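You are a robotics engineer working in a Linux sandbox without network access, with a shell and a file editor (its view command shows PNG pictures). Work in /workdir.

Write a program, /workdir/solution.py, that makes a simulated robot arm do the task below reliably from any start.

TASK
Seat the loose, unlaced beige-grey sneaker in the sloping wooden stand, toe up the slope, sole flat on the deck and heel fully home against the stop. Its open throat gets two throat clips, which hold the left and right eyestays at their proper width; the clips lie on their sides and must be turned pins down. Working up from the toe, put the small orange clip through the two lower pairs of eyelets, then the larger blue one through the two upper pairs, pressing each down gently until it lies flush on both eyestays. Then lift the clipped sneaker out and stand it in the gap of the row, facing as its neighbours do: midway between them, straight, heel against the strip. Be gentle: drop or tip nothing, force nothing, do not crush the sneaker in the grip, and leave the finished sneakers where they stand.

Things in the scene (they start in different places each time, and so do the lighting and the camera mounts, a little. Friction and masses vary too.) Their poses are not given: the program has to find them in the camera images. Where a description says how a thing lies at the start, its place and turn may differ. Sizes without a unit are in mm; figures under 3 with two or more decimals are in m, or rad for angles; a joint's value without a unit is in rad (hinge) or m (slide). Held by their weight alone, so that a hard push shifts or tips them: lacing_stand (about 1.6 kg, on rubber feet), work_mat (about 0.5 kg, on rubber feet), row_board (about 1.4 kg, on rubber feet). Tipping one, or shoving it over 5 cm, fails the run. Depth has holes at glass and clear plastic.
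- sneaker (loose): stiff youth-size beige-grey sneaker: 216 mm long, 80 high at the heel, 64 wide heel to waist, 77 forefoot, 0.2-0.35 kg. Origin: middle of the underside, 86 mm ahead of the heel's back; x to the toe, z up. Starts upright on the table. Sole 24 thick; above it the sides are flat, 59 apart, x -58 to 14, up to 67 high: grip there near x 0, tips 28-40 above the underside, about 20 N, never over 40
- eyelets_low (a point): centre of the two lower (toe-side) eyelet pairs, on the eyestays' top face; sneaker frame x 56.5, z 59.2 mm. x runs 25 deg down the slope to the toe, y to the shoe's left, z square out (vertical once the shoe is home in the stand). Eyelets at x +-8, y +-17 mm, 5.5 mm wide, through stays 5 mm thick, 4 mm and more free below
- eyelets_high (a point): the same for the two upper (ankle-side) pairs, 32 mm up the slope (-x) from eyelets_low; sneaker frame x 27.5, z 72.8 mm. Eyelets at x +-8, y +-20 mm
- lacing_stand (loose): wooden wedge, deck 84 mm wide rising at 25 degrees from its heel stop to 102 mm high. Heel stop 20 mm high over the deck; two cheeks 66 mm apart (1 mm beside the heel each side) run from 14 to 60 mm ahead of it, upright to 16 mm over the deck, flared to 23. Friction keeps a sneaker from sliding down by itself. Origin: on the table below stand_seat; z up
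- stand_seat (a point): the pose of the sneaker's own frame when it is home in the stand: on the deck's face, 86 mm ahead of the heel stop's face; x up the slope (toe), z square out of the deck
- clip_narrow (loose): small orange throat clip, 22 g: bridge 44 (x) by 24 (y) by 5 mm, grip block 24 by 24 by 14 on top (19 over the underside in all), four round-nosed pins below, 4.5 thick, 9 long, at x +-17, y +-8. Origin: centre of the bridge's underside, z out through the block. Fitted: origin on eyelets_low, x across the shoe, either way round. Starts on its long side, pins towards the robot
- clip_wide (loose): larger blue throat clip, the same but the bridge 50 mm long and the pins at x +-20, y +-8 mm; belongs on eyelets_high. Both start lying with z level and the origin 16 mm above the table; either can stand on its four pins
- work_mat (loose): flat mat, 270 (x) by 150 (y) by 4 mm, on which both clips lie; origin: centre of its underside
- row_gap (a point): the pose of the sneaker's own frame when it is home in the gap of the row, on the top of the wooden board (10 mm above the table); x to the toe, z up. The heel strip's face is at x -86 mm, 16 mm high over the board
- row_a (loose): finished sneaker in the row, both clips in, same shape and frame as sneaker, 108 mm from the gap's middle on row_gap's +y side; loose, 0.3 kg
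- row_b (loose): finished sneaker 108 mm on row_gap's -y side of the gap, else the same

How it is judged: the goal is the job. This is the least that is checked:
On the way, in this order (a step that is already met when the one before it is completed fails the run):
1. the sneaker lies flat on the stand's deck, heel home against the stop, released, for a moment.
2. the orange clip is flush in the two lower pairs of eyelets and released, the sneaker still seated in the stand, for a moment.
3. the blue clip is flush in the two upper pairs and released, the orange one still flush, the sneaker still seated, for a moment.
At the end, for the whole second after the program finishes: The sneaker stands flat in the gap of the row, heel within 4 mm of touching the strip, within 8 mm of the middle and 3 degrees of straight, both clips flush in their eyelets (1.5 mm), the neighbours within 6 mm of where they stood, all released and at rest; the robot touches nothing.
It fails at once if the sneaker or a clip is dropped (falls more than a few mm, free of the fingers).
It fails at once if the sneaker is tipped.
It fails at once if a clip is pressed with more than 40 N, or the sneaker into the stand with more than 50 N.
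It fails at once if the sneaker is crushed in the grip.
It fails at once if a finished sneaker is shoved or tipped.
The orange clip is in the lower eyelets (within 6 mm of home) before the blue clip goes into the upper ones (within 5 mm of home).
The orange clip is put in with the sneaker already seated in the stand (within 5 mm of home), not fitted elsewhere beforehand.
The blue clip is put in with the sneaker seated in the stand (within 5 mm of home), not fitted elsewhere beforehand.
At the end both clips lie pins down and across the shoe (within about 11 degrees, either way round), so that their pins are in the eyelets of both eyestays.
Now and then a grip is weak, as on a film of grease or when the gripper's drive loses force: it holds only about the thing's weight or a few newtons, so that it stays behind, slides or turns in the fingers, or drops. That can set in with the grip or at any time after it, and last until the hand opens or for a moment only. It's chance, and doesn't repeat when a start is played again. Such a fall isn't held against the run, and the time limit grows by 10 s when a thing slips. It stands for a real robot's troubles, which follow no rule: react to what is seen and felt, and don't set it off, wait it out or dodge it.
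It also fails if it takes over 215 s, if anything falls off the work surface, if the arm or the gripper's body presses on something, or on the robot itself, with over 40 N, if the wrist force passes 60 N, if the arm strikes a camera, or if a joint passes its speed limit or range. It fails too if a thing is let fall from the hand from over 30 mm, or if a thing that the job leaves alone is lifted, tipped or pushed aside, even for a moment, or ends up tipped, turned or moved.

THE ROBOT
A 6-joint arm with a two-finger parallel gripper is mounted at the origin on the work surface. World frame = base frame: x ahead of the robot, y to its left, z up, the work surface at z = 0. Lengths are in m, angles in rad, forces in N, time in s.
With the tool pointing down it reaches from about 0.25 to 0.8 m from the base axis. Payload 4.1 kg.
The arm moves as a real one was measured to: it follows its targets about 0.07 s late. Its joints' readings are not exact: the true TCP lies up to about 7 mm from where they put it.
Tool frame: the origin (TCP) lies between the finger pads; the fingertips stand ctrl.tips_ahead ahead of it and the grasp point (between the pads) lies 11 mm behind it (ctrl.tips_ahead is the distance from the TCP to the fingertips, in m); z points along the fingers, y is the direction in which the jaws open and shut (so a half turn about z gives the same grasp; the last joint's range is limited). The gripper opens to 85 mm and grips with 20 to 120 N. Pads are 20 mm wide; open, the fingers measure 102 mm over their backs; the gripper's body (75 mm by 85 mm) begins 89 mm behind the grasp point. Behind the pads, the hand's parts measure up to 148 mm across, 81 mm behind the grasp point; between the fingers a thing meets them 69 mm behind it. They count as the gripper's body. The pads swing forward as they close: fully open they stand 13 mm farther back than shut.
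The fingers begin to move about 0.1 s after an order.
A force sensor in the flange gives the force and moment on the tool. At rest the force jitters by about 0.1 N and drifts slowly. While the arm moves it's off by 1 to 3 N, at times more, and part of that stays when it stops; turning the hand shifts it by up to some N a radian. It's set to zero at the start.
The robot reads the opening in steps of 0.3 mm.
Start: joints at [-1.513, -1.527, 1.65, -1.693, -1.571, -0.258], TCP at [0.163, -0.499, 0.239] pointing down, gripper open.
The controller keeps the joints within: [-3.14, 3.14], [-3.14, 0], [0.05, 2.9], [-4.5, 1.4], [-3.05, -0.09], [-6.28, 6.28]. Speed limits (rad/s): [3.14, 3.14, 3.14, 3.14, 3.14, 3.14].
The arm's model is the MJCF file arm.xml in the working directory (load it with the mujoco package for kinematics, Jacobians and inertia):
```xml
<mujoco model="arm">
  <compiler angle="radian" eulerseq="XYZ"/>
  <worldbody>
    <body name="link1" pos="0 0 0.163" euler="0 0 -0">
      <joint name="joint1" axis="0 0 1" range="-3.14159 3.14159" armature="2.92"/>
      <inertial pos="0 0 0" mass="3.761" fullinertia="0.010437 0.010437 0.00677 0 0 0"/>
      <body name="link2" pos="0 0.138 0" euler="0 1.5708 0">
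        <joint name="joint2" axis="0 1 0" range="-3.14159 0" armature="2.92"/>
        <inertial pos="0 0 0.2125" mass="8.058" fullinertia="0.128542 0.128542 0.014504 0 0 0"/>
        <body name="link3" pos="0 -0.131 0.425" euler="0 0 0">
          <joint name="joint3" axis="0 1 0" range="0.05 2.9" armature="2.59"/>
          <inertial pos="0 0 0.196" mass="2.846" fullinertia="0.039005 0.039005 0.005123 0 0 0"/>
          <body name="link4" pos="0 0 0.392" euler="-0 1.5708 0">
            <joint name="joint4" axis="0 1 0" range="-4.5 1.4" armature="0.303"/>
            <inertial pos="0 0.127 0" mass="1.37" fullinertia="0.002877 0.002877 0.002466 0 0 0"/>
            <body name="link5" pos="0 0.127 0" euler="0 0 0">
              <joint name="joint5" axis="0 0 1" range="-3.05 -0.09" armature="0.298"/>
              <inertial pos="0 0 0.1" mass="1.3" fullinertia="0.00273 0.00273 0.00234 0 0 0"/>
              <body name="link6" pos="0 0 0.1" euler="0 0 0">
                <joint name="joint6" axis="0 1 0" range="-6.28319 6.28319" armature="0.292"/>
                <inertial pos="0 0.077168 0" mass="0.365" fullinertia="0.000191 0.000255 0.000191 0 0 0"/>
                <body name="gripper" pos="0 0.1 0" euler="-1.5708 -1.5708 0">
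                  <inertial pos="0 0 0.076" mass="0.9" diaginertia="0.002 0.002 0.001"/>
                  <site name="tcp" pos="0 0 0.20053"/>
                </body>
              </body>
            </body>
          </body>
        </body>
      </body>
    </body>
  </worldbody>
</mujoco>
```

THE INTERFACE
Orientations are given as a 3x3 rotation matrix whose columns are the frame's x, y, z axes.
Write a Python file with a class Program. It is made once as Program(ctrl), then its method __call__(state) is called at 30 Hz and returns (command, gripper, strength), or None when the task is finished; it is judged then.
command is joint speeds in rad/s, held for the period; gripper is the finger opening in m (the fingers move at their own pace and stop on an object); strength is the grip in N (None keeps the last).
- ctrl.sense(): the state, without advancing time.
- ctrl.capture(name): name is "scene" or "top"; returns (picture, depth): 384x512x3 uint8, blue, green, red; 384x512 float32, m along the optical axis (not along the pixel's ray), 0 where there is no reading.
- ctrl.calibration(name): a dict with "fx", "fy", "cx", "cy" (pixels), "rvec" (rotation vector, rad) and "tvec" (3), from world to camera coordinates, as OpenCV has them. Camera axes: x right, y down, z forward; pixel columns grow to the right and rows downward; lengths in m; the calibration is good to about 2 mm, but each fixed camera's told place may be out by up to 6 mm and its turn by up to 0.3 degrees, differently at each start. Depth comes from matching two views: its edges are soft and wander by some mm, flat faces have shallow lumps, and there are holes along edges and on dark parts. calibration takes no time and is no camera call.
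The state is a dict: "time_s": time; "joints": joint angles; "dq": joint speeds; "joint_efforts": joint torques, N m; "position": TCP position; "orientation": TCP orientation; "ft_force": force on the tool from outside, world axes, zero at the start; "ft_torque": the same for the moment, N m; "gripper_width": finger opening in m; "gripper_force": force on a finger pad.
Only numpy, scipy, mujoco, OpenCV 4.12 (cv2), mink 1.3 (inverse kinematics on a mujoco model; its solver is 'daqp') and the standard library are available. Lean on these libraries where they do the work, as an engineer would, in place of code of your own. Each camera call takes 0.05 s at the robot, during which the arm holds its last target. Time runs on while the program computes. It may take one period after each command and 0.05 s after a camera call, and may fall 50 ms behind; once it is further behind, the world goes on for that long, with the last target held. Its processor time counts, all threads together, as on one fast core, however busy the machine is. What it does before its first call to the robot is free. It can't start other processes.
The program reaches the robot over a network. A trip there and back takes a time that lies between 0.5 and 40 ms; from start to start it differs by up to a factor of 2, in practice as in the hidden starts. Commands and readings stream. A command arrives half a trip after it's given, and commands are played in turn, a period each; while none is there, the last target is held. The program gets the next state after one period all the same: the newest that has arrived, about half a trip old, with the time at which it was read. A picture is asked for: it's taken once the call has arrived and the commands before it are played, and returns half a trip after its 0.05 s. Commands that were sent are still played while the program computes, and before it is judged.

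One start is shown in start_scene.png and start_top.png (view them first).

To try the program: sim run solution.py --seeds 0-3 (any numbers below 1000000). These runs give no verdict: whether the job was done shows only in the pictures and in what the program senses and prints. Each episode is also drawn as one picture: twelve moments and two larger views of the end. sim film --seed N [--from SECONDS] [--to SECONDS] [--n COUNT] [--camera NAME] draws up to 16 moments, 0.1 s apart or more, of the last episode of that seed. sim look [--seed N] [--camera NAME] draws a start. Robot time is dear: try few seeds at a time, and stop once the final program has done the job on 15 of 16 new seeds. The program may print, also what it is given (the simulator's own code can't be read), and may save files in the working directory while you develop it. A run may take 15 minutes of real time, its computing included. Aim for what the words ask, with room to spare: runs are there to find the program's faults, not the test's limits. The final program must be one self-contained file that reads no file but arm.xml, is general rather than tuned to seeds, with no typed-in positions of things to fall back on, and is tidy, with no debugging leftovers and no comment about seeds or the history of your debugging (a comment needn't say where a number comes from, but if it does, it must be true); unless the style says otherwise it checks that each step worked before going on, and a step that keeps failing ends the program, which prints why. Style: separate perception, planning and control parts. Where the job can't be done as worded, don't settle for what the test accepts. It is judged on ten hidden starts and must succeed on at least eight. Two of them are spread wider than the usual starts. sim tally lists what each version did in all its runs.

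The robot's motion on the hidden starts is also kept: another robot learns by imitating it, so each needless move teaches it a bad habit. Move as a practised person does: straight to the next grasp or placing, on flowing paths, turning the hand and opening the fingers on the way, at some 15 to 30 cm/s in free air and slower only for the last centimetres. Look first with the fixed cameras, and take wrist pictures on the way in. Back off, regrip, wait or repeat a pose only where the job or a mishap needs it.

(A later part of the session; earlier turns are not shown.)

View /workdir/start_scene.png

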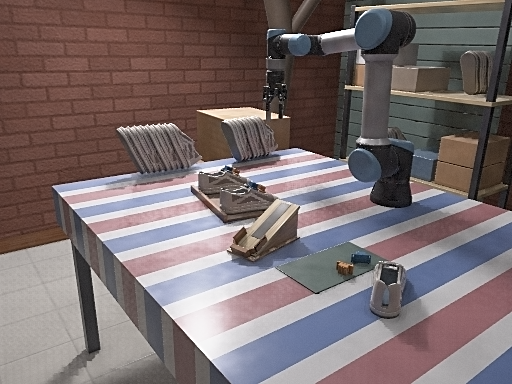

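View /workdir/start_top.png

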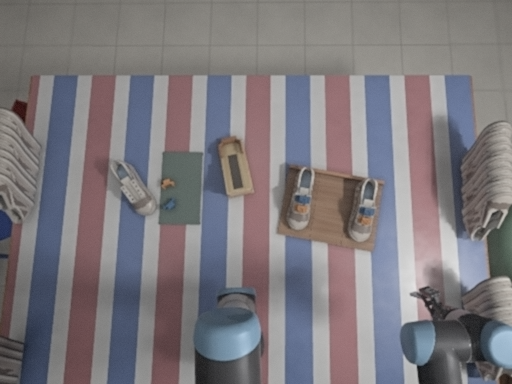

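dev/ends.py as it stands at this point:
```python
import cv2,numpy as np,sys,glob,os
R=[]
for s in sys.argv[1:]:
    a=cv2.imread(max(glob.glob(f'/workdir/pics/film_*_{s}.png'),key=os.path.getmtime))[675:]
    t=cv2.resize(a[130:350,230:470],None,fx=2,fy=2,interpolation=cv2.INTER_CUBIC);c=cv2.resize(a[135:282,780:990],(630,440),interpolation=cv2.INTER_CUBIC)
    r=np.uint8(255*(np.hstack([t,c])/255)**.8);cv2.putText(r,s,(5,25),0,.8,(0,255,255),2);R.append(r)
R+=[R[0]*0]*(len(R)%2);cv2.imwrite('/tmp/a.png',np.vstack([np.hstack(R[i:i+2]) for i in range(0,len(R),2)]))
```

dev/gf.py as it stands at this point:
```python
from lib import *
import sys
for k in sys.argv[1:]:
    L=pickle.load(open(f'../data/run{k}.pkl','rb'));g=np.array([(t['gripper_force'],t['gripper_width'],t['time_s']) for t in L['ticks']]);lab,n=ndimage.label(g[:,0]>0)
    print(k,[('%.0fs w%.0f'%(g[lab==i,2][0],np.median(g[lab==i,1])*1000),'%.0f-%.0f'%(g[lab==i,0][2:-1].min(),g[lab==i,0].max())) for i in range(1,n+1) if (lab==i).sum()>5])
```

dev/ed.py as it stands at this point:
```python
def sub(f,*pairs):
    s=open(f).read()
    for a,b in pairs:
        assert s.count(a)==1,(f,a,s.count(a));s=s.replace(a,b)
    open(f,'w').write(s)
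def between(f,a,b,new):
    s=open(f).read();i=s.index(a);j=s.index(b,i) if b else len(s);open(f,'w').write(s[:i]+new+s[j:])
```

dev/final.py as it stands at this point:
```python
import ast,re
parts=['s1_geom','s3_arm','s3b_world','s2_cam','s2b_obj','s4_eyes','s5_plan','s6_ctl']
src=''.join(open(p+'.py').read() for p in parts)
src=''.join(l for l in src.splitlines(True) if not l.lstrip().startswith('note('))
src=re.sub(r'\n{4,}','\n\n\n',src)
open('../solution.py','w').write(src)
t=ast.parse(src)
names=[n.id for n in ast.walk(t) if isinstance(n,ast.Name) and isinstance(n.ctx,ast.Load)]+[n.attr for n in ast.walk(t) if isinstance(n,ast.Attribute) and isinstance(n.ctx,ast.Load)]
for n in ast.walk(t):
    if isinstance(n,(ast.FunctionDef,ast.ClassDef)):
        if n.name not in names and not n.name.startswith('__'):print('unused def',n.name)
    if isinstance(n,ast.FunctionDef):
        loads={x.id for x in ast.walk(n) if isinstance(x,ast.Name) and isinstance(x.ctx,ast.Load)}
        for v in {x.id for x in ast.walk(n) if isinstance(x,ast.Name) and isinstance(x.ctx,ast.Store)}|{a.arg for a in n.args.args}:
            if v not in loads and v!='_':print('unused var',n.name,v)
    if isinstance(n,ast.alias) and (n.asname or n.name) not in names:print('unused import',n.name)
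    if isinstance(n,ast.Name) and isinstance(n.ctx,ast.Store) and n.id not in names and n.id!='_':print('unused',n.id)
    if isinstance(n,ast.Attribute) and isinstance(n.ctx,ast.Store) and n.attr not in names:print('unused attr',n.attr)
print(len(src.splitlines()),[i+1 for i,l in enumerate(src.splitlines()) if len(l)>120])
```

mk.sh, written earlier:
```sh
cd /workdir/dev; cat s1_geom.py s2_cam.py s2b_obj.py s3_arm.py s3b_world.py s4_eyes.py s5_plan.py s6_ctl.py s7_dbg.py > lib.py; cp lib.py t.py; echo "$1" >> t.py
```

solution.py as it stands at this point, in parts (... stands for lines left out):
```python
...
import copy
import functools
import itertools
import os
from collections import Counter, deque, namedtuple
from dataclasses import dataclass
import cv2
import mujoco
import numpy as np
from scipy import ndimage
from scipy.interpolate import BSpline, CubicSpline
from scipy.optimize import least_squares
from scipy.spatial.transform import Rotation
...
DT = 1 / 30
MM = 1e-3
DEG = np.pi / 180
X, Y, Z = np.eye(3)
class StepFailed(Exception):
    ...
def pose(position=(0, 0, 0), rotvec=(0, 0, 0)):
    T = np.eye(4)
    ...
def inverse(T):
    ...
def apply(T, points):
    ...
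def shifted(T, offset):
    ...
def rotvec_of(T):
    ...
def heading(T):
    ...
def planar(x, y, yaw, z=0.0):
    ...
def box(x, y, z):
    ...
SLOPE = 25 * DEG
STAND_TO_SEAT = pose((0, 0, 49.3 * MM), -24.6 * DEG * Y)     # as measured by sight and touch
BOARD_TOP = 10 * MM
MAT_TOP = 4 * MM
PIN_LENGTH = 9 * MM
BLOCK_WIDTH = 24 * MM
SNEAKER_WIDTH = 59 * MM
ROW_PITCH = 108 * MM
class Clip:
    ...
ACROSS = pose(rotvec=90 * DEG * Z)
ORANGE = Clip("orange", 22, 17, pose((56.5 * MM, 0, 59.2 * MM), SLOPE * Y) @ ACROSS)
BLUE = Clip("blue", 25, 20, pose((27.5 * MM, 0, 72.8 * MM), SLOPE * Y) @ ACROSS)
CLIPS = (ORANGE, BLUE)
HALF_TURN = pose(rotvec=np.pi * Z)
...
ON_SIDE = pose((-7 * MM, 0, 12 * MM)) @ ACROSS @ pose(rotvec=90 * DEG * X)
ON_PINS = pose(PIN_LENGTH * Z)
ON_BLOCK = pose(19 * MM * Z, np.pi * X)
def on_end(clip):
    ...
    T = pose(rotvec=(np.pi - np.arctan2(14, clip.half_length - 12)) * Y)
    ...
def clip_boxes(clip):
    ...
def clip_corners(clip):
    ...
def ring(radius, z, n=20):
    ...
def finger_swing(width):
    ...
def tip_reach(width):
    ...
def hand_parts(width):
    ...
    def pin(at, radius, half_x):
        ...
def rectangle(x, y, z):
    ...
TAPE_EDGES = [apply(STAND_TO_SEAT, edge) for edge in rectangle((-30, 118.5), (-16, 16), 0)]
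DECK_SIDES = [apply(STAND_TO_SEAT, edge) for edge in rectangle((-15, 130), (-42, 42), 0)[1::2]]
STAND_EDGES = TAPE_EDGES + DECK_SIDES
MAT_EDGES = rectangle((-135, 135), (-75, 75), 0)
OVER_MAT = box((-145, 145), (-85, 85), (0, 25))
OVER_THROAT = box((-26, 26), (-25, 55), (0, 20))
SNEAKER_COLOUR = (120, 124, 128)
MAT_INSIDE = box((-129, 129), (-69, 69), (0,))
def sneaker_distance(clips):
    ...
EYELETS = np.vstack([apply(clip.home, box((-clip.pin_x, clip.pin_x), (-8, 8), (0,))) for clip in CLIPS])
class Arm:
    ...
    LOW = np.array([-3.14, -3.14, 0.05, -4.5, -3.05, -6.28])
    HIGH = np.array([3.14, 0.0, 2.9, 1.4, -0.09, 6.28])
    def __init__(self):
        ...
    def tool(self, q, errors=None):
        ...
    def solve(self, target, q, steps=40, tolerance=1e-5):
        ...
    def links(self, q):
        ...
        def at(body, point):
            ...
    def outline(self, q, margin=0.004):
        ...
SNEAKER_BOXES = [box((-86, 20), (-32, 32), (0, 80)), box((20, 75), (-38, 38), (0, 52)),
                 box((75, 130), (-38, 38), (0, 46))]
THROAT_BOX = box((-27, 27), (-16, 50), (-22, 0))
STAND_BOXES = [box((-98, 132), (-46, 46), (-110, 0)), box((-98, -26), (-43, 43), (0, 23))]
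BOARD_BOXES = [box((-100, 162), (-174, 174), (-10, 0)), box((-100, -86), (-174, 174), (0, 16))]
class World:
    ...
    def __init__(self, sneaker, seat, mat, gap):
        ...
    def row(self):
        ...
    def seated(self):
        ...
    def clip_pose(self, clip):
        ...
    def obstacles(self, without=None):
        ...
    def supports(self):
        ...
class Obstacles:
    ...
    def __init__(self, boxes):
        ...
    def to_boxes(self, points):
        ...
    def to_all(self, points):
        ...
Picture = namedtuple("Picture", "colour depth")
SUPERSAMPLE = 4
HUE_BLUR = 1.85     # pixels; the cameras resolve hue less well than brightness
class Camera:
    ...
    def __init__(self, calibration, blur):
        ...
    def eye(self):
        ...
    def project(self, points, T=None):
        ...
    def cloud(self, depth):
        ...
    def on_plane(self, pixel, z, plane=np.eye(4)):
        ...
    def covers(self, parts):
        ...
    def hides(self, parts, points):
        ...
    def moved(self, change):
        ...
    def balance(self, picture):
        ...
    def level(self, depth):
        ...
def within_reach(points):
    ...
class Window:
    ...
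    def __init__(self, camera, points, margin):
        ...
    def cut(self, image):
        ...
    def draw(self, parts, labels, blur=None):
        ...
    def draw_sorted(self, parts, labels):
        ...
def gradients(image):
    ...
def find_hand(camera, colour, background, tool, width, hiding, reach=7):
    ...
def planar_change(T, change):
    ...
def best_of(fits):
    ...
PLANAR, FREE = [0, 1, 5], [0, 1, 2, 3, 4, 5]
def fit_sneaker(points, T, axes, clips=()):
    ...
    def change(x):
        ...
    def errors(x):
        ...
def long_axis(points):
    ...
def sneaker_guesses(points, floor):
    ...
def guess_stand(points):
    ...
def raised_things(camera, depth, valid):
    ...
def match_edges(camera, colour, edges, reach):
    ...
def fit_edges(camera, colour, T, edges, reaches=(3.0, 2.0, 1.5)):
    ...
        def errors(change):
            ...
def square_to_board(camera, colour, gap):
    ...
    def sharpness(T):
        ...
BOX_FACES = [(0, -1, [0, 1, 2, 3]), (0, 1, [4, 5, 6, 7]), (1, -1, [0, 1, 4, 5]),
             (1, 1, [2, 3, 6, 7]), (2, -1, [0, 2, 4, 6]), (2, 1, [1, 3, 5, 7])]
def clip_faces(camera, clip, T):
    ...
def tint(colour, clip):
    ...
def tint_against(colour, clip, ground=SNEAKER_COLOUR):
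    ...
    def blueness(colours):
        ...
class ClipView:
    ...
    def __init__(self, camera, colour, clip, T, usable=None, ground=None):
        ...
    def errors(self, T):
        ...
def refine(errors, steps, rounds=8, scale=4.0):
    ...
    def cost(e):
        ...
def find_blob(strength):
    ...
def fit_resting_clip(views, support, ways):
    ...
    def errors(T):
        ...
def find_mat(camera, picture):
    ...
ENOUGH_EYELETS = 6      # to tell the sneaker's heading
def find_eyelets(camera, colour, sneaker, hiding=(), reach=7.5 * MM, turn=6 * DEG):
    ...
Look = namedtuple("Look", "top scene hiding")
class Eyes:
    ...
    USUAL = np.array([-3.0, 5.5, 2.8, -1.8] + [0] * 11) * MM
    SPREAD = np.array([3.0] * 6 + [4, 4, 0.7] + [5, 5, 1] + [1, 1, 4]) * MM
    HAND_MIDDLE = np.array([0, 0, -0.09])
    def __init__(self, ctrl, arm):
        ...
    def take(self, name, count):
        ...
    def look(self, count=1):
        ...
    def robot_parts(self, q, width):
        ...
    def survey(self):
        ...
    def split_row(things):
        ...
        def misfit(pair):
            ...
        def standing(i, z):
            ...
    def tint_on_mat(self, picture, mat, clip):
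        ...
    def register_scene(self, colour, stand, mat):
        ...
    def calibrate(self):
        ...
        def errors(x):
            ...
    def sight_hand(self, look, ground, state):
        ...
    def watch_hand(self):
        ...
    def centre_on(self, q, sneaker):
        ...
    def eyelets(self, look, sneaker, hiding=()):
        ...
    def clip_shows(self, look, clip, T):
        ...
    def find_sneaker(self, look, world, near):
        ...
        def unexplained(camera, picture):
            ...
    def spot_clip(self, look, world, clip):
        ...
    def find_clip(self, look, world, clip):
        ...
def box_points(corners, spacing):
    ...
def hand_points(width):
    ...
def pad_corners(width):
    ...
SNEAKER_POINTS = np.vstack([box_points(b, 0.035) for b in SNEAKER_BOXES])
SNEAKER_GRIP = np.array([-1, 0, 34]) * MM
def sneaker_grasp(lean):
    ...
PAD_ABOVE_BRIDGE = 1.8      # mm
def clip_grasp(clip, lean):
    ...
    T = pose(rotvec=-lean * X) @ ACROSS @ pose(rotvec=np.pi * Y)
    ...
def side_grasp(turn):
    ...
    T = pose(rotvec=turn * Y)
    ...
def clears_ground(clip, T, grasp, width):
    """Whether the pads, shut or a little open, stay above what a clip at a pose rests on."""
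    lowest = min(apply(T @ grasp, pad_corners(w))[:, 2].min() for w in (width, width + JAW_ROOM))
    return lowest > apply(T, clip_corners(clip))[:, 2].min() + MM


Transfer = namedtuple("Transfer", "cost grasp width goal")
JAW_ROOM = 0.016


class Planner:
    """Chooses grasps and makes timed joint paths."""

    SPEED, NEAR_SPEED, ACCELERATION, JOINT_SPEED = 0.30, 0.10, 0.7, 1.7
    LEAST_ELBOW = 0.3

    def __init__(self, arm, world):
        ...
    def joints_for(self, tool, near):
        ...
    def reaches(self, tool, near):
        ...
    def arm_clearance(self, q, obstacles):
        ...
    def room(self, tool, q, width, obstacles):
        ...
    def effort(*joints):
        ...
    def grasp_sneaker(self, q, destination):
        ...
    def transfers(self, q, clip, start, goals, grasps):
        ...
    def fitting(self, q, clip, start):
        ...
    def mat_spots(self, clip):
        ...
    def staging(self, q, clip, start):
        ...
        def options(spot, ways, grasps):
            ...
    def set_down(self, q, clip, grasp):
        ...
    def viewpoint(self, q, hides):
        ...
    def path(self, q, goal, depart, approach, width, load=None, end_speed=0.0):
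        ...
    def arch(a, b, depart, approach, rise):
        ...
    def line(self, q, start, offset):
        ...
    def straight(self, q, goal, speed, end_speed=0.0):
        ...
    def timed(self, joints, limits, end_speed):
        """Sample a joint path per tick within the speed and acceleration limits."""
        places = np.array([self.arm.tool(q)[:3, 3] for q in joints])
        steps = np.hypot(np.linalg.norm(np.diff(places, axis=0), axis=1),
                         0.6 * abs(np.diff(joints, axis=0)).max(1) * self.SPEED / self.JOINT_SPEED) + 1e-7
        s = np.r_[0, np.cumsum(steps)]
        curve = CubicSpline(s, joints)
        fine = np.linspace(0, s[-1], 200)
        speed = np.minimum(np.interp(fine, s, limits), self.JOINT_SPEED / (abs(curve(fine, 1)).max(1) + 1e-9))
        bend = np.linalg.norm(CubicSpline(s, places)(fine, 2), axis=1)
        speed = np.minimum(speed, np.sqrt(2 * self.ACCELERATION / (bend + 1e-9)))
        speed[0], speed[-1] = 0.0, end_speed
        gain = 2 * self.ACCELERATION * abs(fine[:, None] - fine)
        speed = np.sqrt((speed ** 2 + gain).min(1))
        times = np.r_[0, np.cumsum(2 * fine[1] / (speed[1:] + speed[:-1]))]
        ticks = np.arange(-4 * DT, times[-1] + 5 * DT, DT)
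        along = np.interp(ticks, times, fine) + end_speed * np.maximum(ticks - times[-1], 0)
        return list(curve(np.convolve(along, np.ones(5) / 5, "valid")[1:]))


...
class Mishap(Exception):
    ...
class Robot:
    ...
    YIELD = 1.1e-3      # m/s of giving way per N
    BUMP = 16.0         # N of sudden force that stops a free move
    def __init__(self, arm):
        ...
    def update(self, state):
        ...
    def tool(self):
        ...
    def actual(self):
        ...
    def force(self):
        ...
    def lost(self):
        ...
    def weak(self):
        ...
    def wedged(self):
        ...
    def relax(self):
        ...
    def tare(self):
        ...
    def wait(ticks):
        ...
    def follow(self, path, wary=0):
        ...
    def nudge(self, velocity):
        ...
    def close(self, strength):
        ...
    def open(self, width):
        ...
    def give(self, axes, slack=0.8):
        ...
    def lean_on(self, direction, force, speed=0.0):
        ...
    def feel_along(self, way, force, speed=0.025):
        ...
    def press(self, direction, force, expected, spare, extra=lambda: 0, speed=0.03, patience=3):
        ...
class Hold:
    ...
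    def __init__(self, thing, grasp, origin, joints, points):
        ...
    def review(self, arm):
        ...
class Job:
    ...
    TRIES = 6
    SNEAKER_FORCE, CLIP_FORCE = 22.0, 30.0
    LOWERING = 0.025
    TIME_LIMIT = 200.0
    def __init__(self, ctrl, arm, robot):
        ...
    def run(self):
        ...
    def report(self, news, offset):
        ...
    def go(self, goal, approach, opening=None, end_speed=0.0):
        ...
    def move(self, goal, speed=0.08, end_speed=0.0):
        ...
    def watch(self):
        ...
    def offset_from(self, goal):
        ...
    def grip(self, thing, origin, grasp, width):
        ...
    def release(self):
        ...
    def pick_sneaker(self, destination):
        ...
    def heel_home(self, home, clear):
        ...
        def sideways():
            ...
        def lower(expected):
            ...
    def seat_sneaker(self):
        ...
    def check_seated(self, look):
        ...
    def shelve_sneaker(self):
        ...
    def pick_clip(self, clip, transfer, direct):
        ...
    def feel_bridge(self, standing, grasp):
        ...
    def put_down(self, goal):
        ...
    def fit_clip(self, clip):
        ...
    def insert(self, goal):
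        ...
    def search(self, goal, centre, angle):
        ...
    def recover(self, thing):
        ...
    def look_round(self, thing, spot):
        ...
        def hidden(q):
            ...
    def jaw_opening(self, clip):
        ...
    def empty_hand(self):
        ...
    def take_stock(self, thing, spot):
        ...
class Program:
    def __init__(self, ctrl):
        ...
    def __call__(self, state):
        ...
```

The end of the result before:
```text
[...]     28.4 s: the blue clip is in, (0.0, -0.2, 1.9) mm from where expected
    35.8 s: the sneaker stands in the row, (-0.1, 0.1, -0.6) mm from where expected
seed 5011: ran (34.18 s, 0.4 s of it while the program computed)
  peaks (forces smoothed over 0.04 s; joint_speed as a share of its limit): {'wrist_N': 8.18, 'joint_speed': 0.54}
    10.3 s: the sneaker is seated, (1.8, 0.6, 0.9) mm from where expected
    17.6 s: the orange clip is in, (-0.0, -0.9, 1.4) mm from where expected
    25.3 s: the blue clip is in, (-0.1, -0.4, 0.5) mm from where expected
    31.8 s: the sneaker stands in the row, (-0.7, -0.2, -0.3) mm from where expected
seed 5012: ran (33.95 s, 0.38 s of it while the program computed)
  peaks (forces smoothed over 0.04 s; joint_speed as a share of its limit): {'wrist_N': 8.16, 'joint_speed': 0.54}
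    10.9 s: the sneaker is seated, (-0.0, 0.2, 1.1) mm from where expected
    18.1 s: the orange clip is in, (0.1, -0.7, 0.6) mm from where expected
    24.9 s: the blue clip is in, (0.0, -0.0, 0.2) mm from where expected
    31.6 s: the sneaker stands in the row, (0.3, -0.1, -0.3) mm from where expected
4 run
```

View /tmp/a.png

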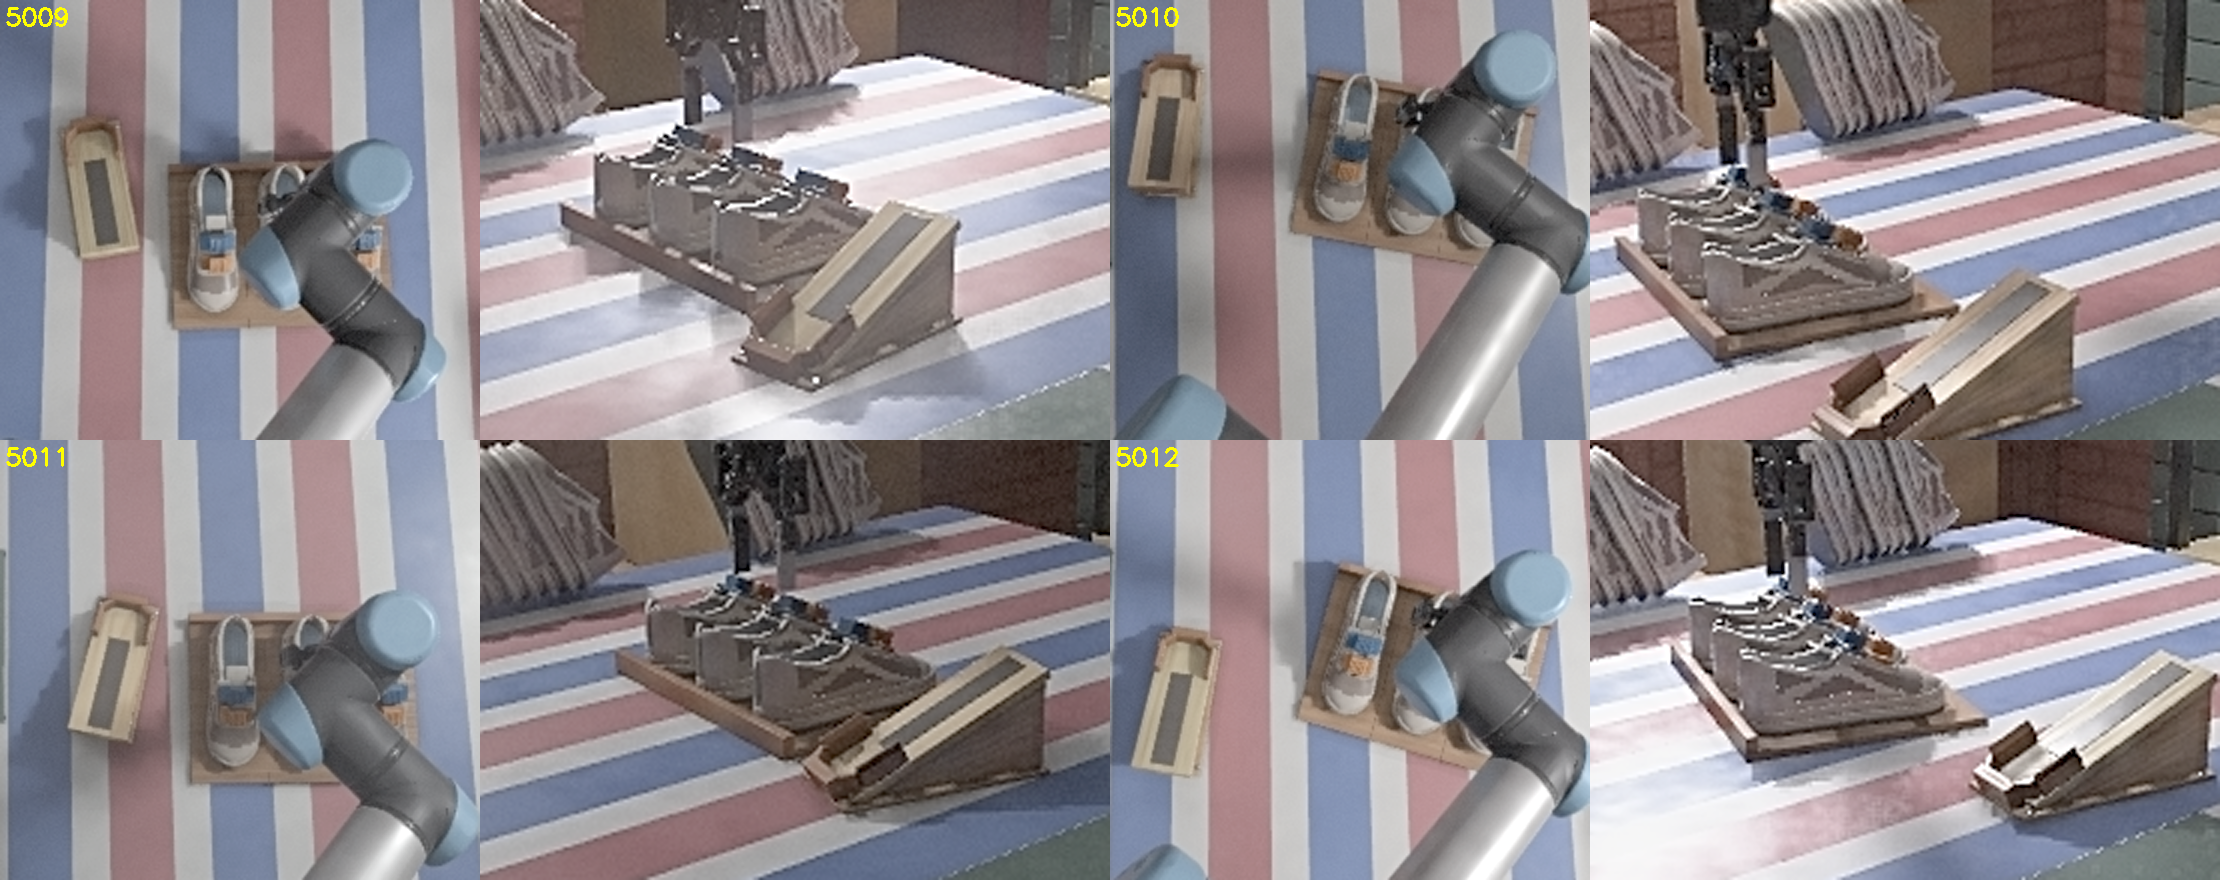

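```bash
cd /workdir; sim run solution.py --seeds 5013-5016 | grep -v -e drawn -e printed; python dev/ends.py 5013 5014 5015 5016; sim tally | tail -17
```

View /tmp/a.png

```text
seed 5013: ran (39.15 s, 0.46 s of it while the program computed)
  peaks (forces smoothed over 0.04 s; joint_speed as a share of its limit): {'wrist_N': 7.15, 'joint_speed': 0.54}
    10.9 s: the sneaker is seated, (1.0, 0.3, 1.3) mm from where expected
    18.1 s: the orange clip is in, (0.1, -0.6, 1.5) mm from where expected
    24.9 s: the blue clip is in, (0.2, -0.2, 2.1) mm from where expected
    While standing the sneaker in the row: the grip gave way
    While putting it down: the grip gave way
    36.8 s: the sneaker stands in the row, (1.8, -0.2, 0.3) mm from where expected
seed 5014: ran (33.96 s, 0.42 s of it while the program computed)
  peaks (forces smoothed over 0.04 s; joint_speed as a share of its limit): {'wrist_N': 6.9, 'joint_speed': 0.54}
    10.5 s: the sneaker is seated, (0.8, -0.7, 2.2) mm from where expected
    17.9 s: the orange clip is in, (-0.1, -0.1, -0.1) mm from where expected
    24.5 s: the blue clip is in, (-0.1, -0.5, 1.6) mm from where expected
    31.6 s: the sneaker stands in the row, (0.1, -0.2, -0.0) mm from where expected
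seed 5015: ran (36.11 s, 0.4 s of it while the program computed)
  peaks (forces smoothed over 0.04 s; joint_speed as a share of its limit): {'wrist_N': 5.99, 'joint_speed': 0.54}
    11.9 s: the sneaker is seated, (-1.6, 0.3, 1.2) mm from where expected
    19.8 s: the orange clip is in, (-0.1, 0.1, 0.6) mm from where expected
    26.6 s: the blue clip is in, (-0.1, -1.0, 3.6) mm from where expected
    33.7 s: the sneaker stands in the row, (-0.5, -0.1, 0.4) mm from where expected
seed 5016: ran (34.52 s, 0.41 s of it while the program computed)
  peaks (forces smoothed over 0.04 s; joint_speed as a share of its limit): {'wrist_N': 6.48, 'joint_speed': 0.54}
    10.8 s: the sneaker is seated, (0.6, 0.8, 0.5) mm from where expected
    18.0 s: the orange clip is in, (0.0, -0.4, 1.7) mm from where expected
    25.6 s: the blue clip is in, (0.1, -0.2, 1.9) mm from where expected
    32.1 s: the sneaker stands in the row, (1.2, -0.0, -0.4) mm from where expected
4 run
versions 1-12: 62 runs
version 13, dev/t.py: 1 runs, on seeds 20; peak wrist force 7 N, highest fall 83 mm, largest shift of a thing to be left alone 0 mm
version 14, dev/t.py: 1 runs, on seeds 102; peak wrist force 13 N, highest fall 2 mm, largest shift of a thing to be left alone 0 mm
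version 15, solution.py: 8 runs, on seeds 2001-2008; peak wrist force 17 N, highest fall 3 mm, largest shift of a thing to be left alone 0 mm
version 16, dev/cap.py: 33 runs, on seeds 2006-2008,3000-3029; peak wrist force 0 N, highest fall 0 mm, largest shift of a thing to be left alone 0 mm
version 17, dev/t.py: 1 runs, on seeds 2008; peak wrist force 8 N, highest fall 0 mm, largest shift of a thing to be left alone 0 mm
version 18, solution.py: 2 runs, on seeds 2006,2008; peak wrist force 12 N, highest fall 3 mm, largest shift of a thing to be left alone 0 mm
version 19, dev/t.py: 1 runs, on seeds 2006; peak wrist force 8 N, highest fall 3 mm, largest shift of a thing to be left alone 0 mm
version 20, solution.py: 4 runs, on seeds 4001-4004; peak wrist force 18 N, highest fall 3 mm, largest shift of a thing to be left alone 0 mm
version 21, dev/t.py: 1 runs, on seeds 4004; peak wrist force 6 N, highest fall 0 mm, largest shift of a thing to be left alone 0 mm
version 22, dev/t.py: 1 runs, on seeds 4005; peak wrist force 9 N, highest fall 2 mm, largest shift of a thing to be left alone 0 mm
version 23, dev/t.py: 1 runs, on seeds 4005; peak wrist force 13 N, highest fall 0 mm, largest shift of a thing to be left alone 0 mm
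version 24, solution.py as it stands: 16 runs, on seeds 5001-5016; peak wrist force 14 N, highest fall 3 mm, largest shift of a thing to be left alone 0 mm
```

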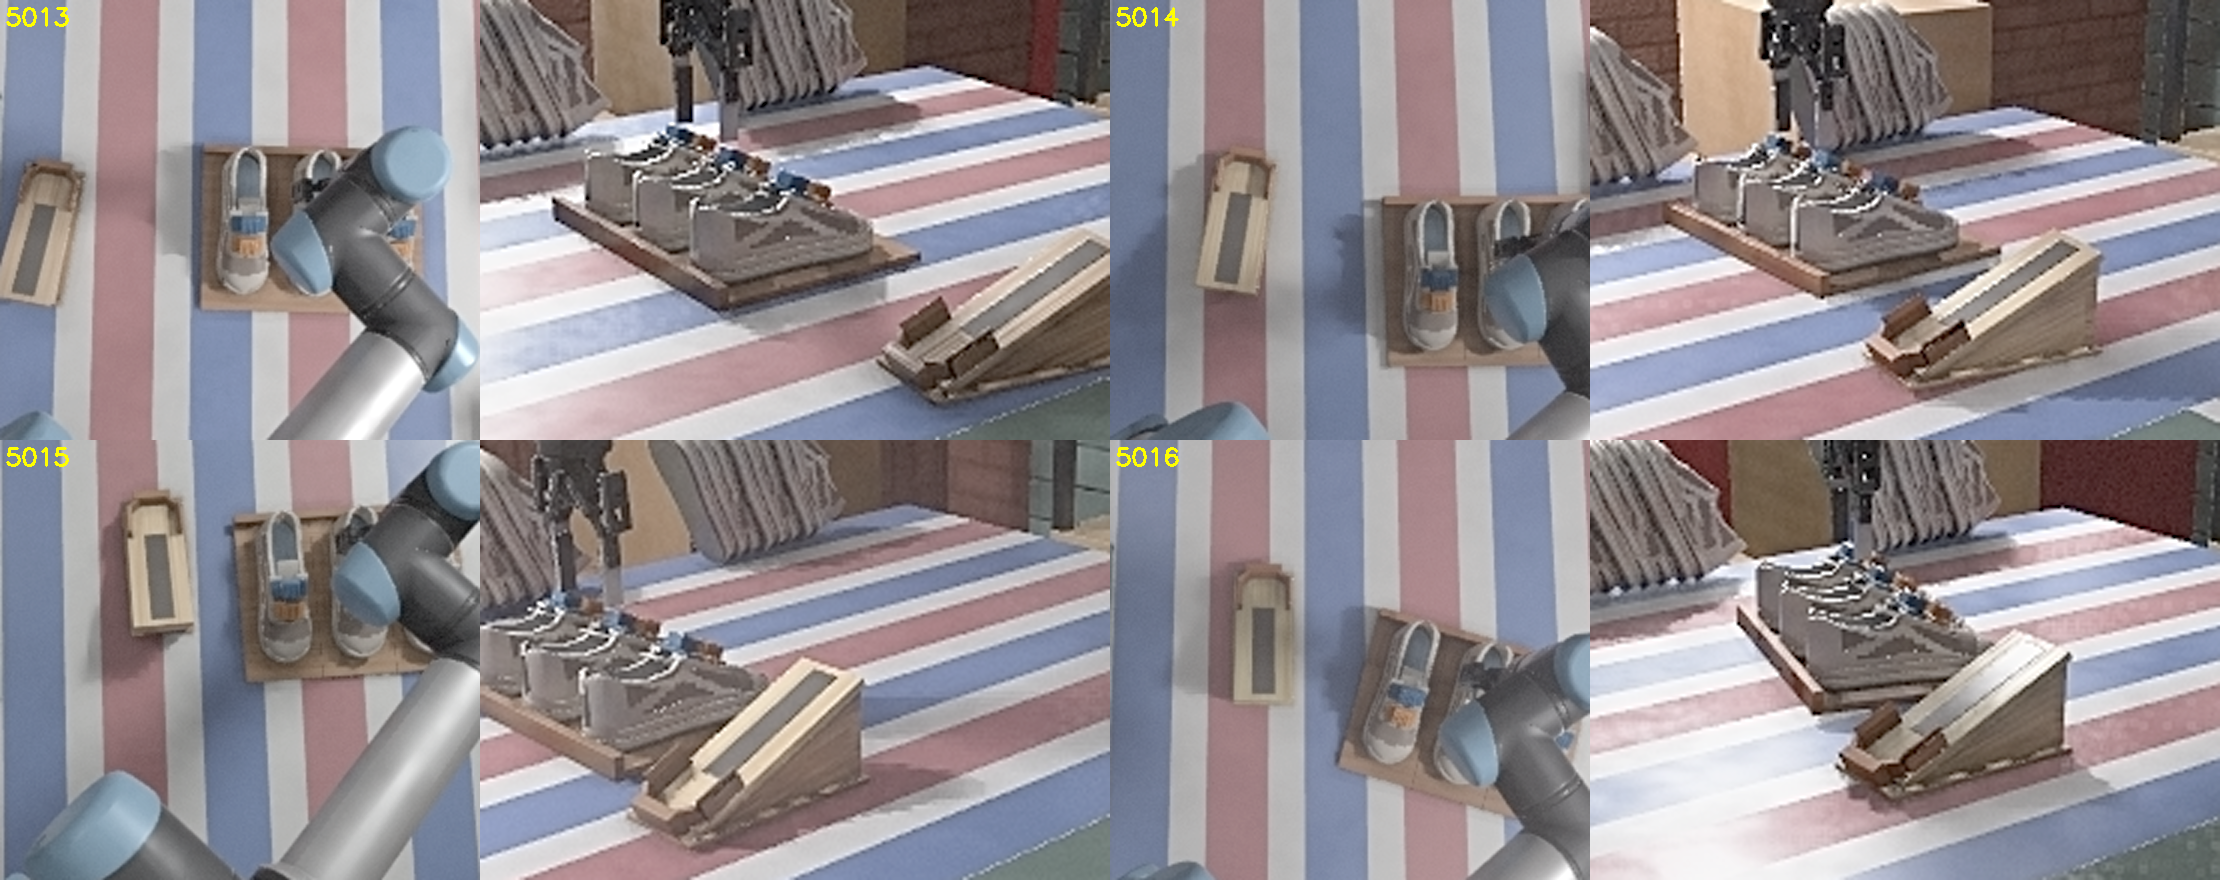

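```bash
cd /workdir/dev; sh mk.sh '
_fit = Job.fit_clip
def fit(self, c):
    yield from _fit(self, c)
    if len(self.world.fitted) == 2:
        yield from self.pick_sneaker(self.world.gap)
        yield from self.move(shifted(self.robot.tool, self.depart))
        raise StepFailed("enough")
Job.fit_clip = fit'
cd ..; sim run dev/t.py --seeds 5013 | tail -9; sim tally | tail -2; cd dev; python gf.py 24; cd ..; sim film --seed 4003 --from 26.6 --to 28.8 --n 12 --camera scene;  python -c "
import cv2,numpy as np,glob,os
a=cv2.imread(max(glob.glob('pics/part_*4003.png'),key=os.path.getmtime));W=a.shape[1]//4;H=W*3//4
T=[cv2.resize(a[j*H:(j+1)*H,i*W:(i+1)*W][int(H*.3):int(H*.62),int(W*.4):int(W*.67)],(400,356),interpolation=cv2.INTER_CUBIC) for j in range(3) for i in range(4)]
cv2.imwrite('/tmp/b.png',np.vstack([np.hstack(T[i:i+4]) for i in(0,4,8)]))"
```

View /tmp/b.png

```text
    20.48 shows True
    21.48 width 21.4 31.0
    24.85 stall [ 0.2 -0.   2.2] [-0.6  0.   5.2]
    24.9 s: the blue clip is in, (0.2, -0.0, 2.2) mm from where expected
    26.85 width 58.2 24.1
    Stopped: enough
    saved 24
seed 5013 drawn, picture: /workdir/pics/film_133_5013.png
1 run
version 24, solution.py as it stands: 16 runs, on seeds 5001-5016; peak wrist force 14 N, highest fall 3 mm, largest shift of a thing to be left alone 0 mm
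version 25, dev/t.py: 1 runs, on seeds 5013; peak wrist force 7 N, highest fall 0 mm, largest shift of a thing to be left alone 0 mm
24 [('5s w58', '25-26'), ('14s w21', '30-31'), ('21s w21', '31-31'), ('27s w58', '24-24')]
picture: /workdir/pics/part_3_4003.png
```

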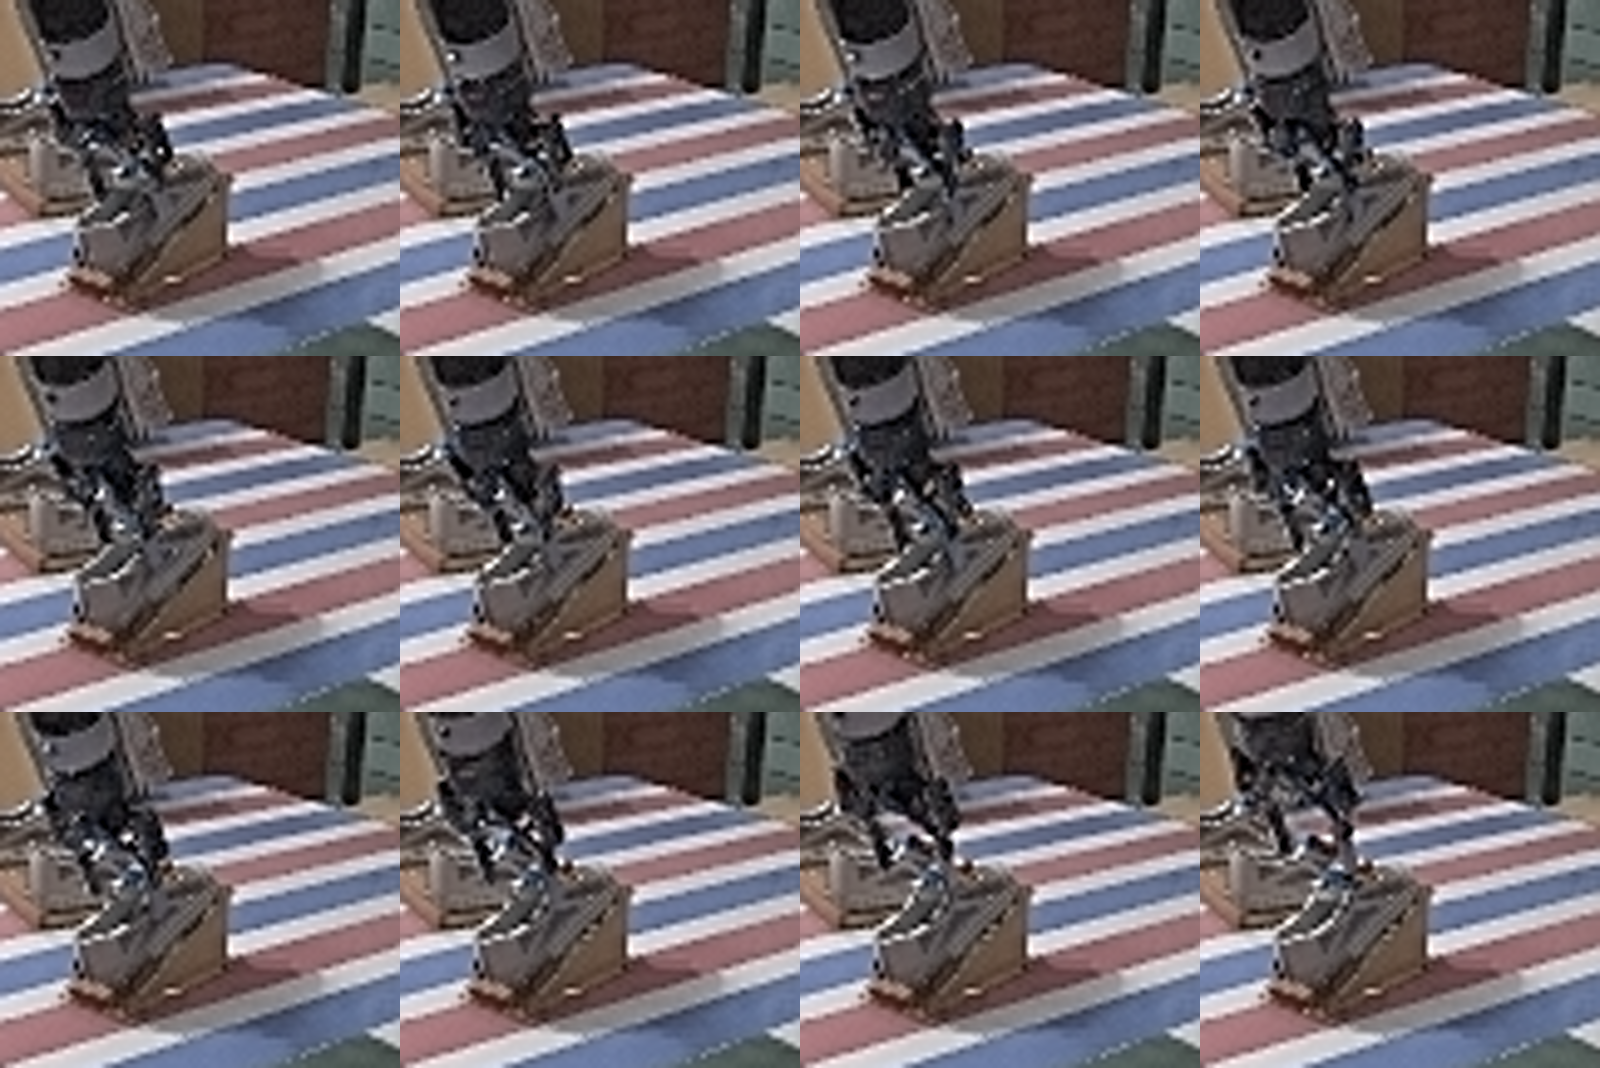

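```bash
cd /workdir/dev; python - <<'E'
from lib import *
L=pickle.load(open('../data/run22.pkl','rb'));T=[t for t in L['ticks'] if 26.8<t['time_s']<33]
p=np.array([t['position'] for t in T]);t=np.array([t['time_s'] for t in T]);v=np.gradient(p,t,axis=0)
for i in range(0,len(T),4):print('%.2f'%t[i],p[i,2]*1000//1,v[i]*1000//1,T[i]['ft_force']-T[i]['zero'],round(T[i]['gripper_width']*1000))
E
sh mk.sh '
_hh = Job.heel_home
def hh(self, home, clear):
    if clear < .03:
        yield from self.robot.wait(5)
        raise StepFailed("enough")
    yield from _hh(self, home, clear)
Job.heel_home = hh'
cd ..; sim run dev/t.py --seeds 4005 | tail -5; sim tally | tail -2
```

```text
26.83 86.0 [-1. -1.  2.] [ 0.5 -1.7  3.2] 58
26.97 87.0 [-1.  1.  2.] [-0.  -0.8  0.6] 58
27.10 89.0 [17.  0. 44.] [ 0.1  0.  -3.5] 58
27.23 98.0 [34.  0. 87.] [ 0.2  0.4 -3.7] 58
27.37 111.0 [ 37.   0. 100.] [ 0.7 -0.5 -3.1] 58
27.50 128.0 [ 53. -26. 163.] [-0.3  0.2 -2.9] 58
27.63 154.0 [  33. -151.  209.] [ 1.7  1.1 -2.3] 58
27.77 178.0 [ -23. -258.  142.] [ 0.6  1.  -1.6] 58
27.90 192.0 [ -48. -281.   75.] [-0.1  0.4 -0.8] 58
28.03 199.0 [ -53. -287.   32.] [ 0.2 -0.4 -1.5] 58
28.17 201.0 [ -57. -288.    2.] [ 0.6 -0.9 -2.1] 58
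28.30 201.0 [ -58. -288.  -12.] [ 0.  -1.  -0.4] 58
28.43 199.0 [ -58. -288.  -17.] [ 0.7 -0.8 -1.1] 58
28.57 195.0 [ -56. -288.  -37.] [-0.9 -0.6 -1.8] 58
28.70 188.0 [ -50. -282.  -75.] [ 0.2  0.8 -0.6] 58
28.83 175.0 [ -43. -265. -121.] [ 0.2 -0.7 -1.4] 58
28.97 156.0 [ -34. -233. -177.] [ 0.1 -2.3 -0.6] 58
29.10 129.0 [ -22. -147. -220.] [-0.2 -0.7  0.1] 58
29.23 101.0 [  -6.  -40. -177.] [-1.  -2.2 -1.2] 58
29.37 84.0 [  0.  -2. -88.] [-0.1 -0.9 -2. ] 58
29.50 76.0 [  1.  -1. -31.] [-0.2  0.2  0.2] 58
29.63 73.0 [  0.  -1. -25.] [0.1 0.4 0.1] 58
29.77 70.0 [  0.  -1. -25.] [-0.   0.1 -0.2] 58
29.90 67.0 [  0.  -1. -25.] [ 0.1 -0.5  0.6] 58
30.03 63.0 [  0.  -1. -26.] [-0.  -0.4  1. ] 58
30.17 60.0 [  0.  -1. -26.] [ 0.3 -0.3  0.2] 58
30.30 57.0 [  0.   0. -25.] [ 0.2 -0.   0.4] 58
30.43 54.0 [  0.  -1. -14.] [-0.2 -0.1  0.4] 58
30.57 53.0 [ 0. -1. -9.] [ 0.3 -0.   0.8] 58
30.70 52.0 [ 0. -2. -3.] [0.8 0.8 7.1] 58
30.83 52.0 [ 9. -3.  1.] [-1.2  0.2  4.9] 58
30.97 52.0 [19. -5.  0.] [-0.3 -0.5  2.5] 58
31.10 52.0 [17. -5.  0.] [-0.7 -0.4  2.3] 58
31.23 52.0 [ 9. -3.  0.] [-0.7 -0.2  2.1] 58
31.37 52.0 [ 8. -3.  0.] [-0.4 -0.5  1.8] 58
31.50 52.0 [ 8. -3.  0.] [-0.4 -0.7  1.2] 58
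31.63 52.0 [ 6. -2. -2.] [-1.4 -0.1  1.7] 58
31.77 52.0 [ 0. -1.  0.] [-6.6  1.8  3.4] 58
31.90 52.0 [-1.  0. -1.] [-4.4  0.8  2.4] 58
32.03 52.0 [0. 0. 0.] [-3.5  0.8  3.4] 58
32.17 52.0 [ 1. -1.  1.] [-0.1 -0.3  3.2] 71
32.30 52.0 [-1.  0.  2.] [-0.4 -0.3  3. ] 80
32.43 55.0 [ 0. -2. 50.] [-0.2 -0.1  2.4] 80
32.57 67.0 [  3.  -6. 137.] [-0.2 -0.8  2.7] 80
32.70 89.0 [  0.  -1. 174.] [ 1.1 -0.4  2.9] 80
32.83 111.0 [ -4.   5. 140.] [ 0.1 -0.1  4.5] 80
32.97 124.0 [-3.  4. 66.] [0.2 0.1 3.6] 80
    27.18 width 58.2 24.5
    Stopped: enough
    saved 25
seed 4005 drawn, picture: /workdir/pics/film_134_4005.png
1 run
version 25, dev/t.py: 1 runs, on seeds 5013; peak wrist force 7 N, highest fall 0 mm, largest shift of a thing to be left alone 0 mm
version 26, dev/t.py: 1 runs, on seeds 4005; peak wrist force 8 N, highest fall 3 mm, largest shift of a thing to be left alone 0 mm
```

```bash
cd /workdir/dev; cp ../solution.py /tmp/v24.py; python - <<'E'
from ed import *
sub('s5_plan.py',('''        bend = np.linalg.norm(CubicSpline(s, places)(fine, 2), axis=1)
        speed = np.minimum(speed, np.sqrt(2 * self.ACCELERATION / (bend + 1e-9)))
''','''        course = CubicSpline(s, places)
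        bend = np.linalg.norm(course(fine, 2), axis=1)
        speed = np.minimum(speed, np.sqrt(2 * self.ACCELERATION / (bend + 1e-9)))
        if self.world.sneaker is None and self.world.fitted:
            # Clips ride loose in a carried sneaker, so it must not sink away under them.
            speed = np.minimum(speed, self.SINKING / np.maximum(-course(fine, 1)[:, 2], 1e-9))
'''),("    LEAST_ELBOW = 0.3\n","    SINKING = 0.10\n    LEAST_ELBOW = 0.3\n"))
E
python final.py; cd ..; sim run solution.py --seeds 6001-6002 | grep -v -e drawn -e printed; sim tally | tail -1
```

```text
unused def Program
1918 []
seed 6001: ran (41.38 s, 0.86 s of it while the program computed)
  peaks (forces smoothed over 0.04 s; joint_speed as a share of its limit): {'wrist_N': 6.6, 'joint_speed': 0.54}
    11.4 s: the sneaker is seated, (0.8, -1.2, 1.0) mm from where expected
    18.2 s: the orange clip is in, (-0.3, -0.0, 3.6) mm from where expected
    While fitting the blue clip: the grip gave way
    32.3 s: the blue clip is in, (0.1, -0.0, -1.2) mm from where expected
    39.0 s: the sneaker stands in the row, (1.9, -0.2, -0.3) mm from where expected
seed 6002: ran (34.85 s, 0.38 s of it while the program computed)
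  peaks (forces smoothed over 0.04 s; joint_speed as a share of its limit): {'wrist_N': 7.28, 'joint_speed': 0.54}
    10.5 s: the sneaker is seated, (-0.0, -0.0, 0.2) mm from where expected
    17.9 s: the orange clip is in, (-0.0, -0.2, 0.6) mm from where expected
    25.4 s: the blue clip is in, (0.1, -0.3, 1.5) mm from where expected
    32.5 s: the sneaker stands in the row, (0.0, -0.1, 0.1) mm from where expected
2 run
version 27, solution.py as it stands: 2 runs, on seeds 6001-6002; peak wrist force 7 N, highest fall 1 mm, largest shift of a thing to be left alone 0 mm
```

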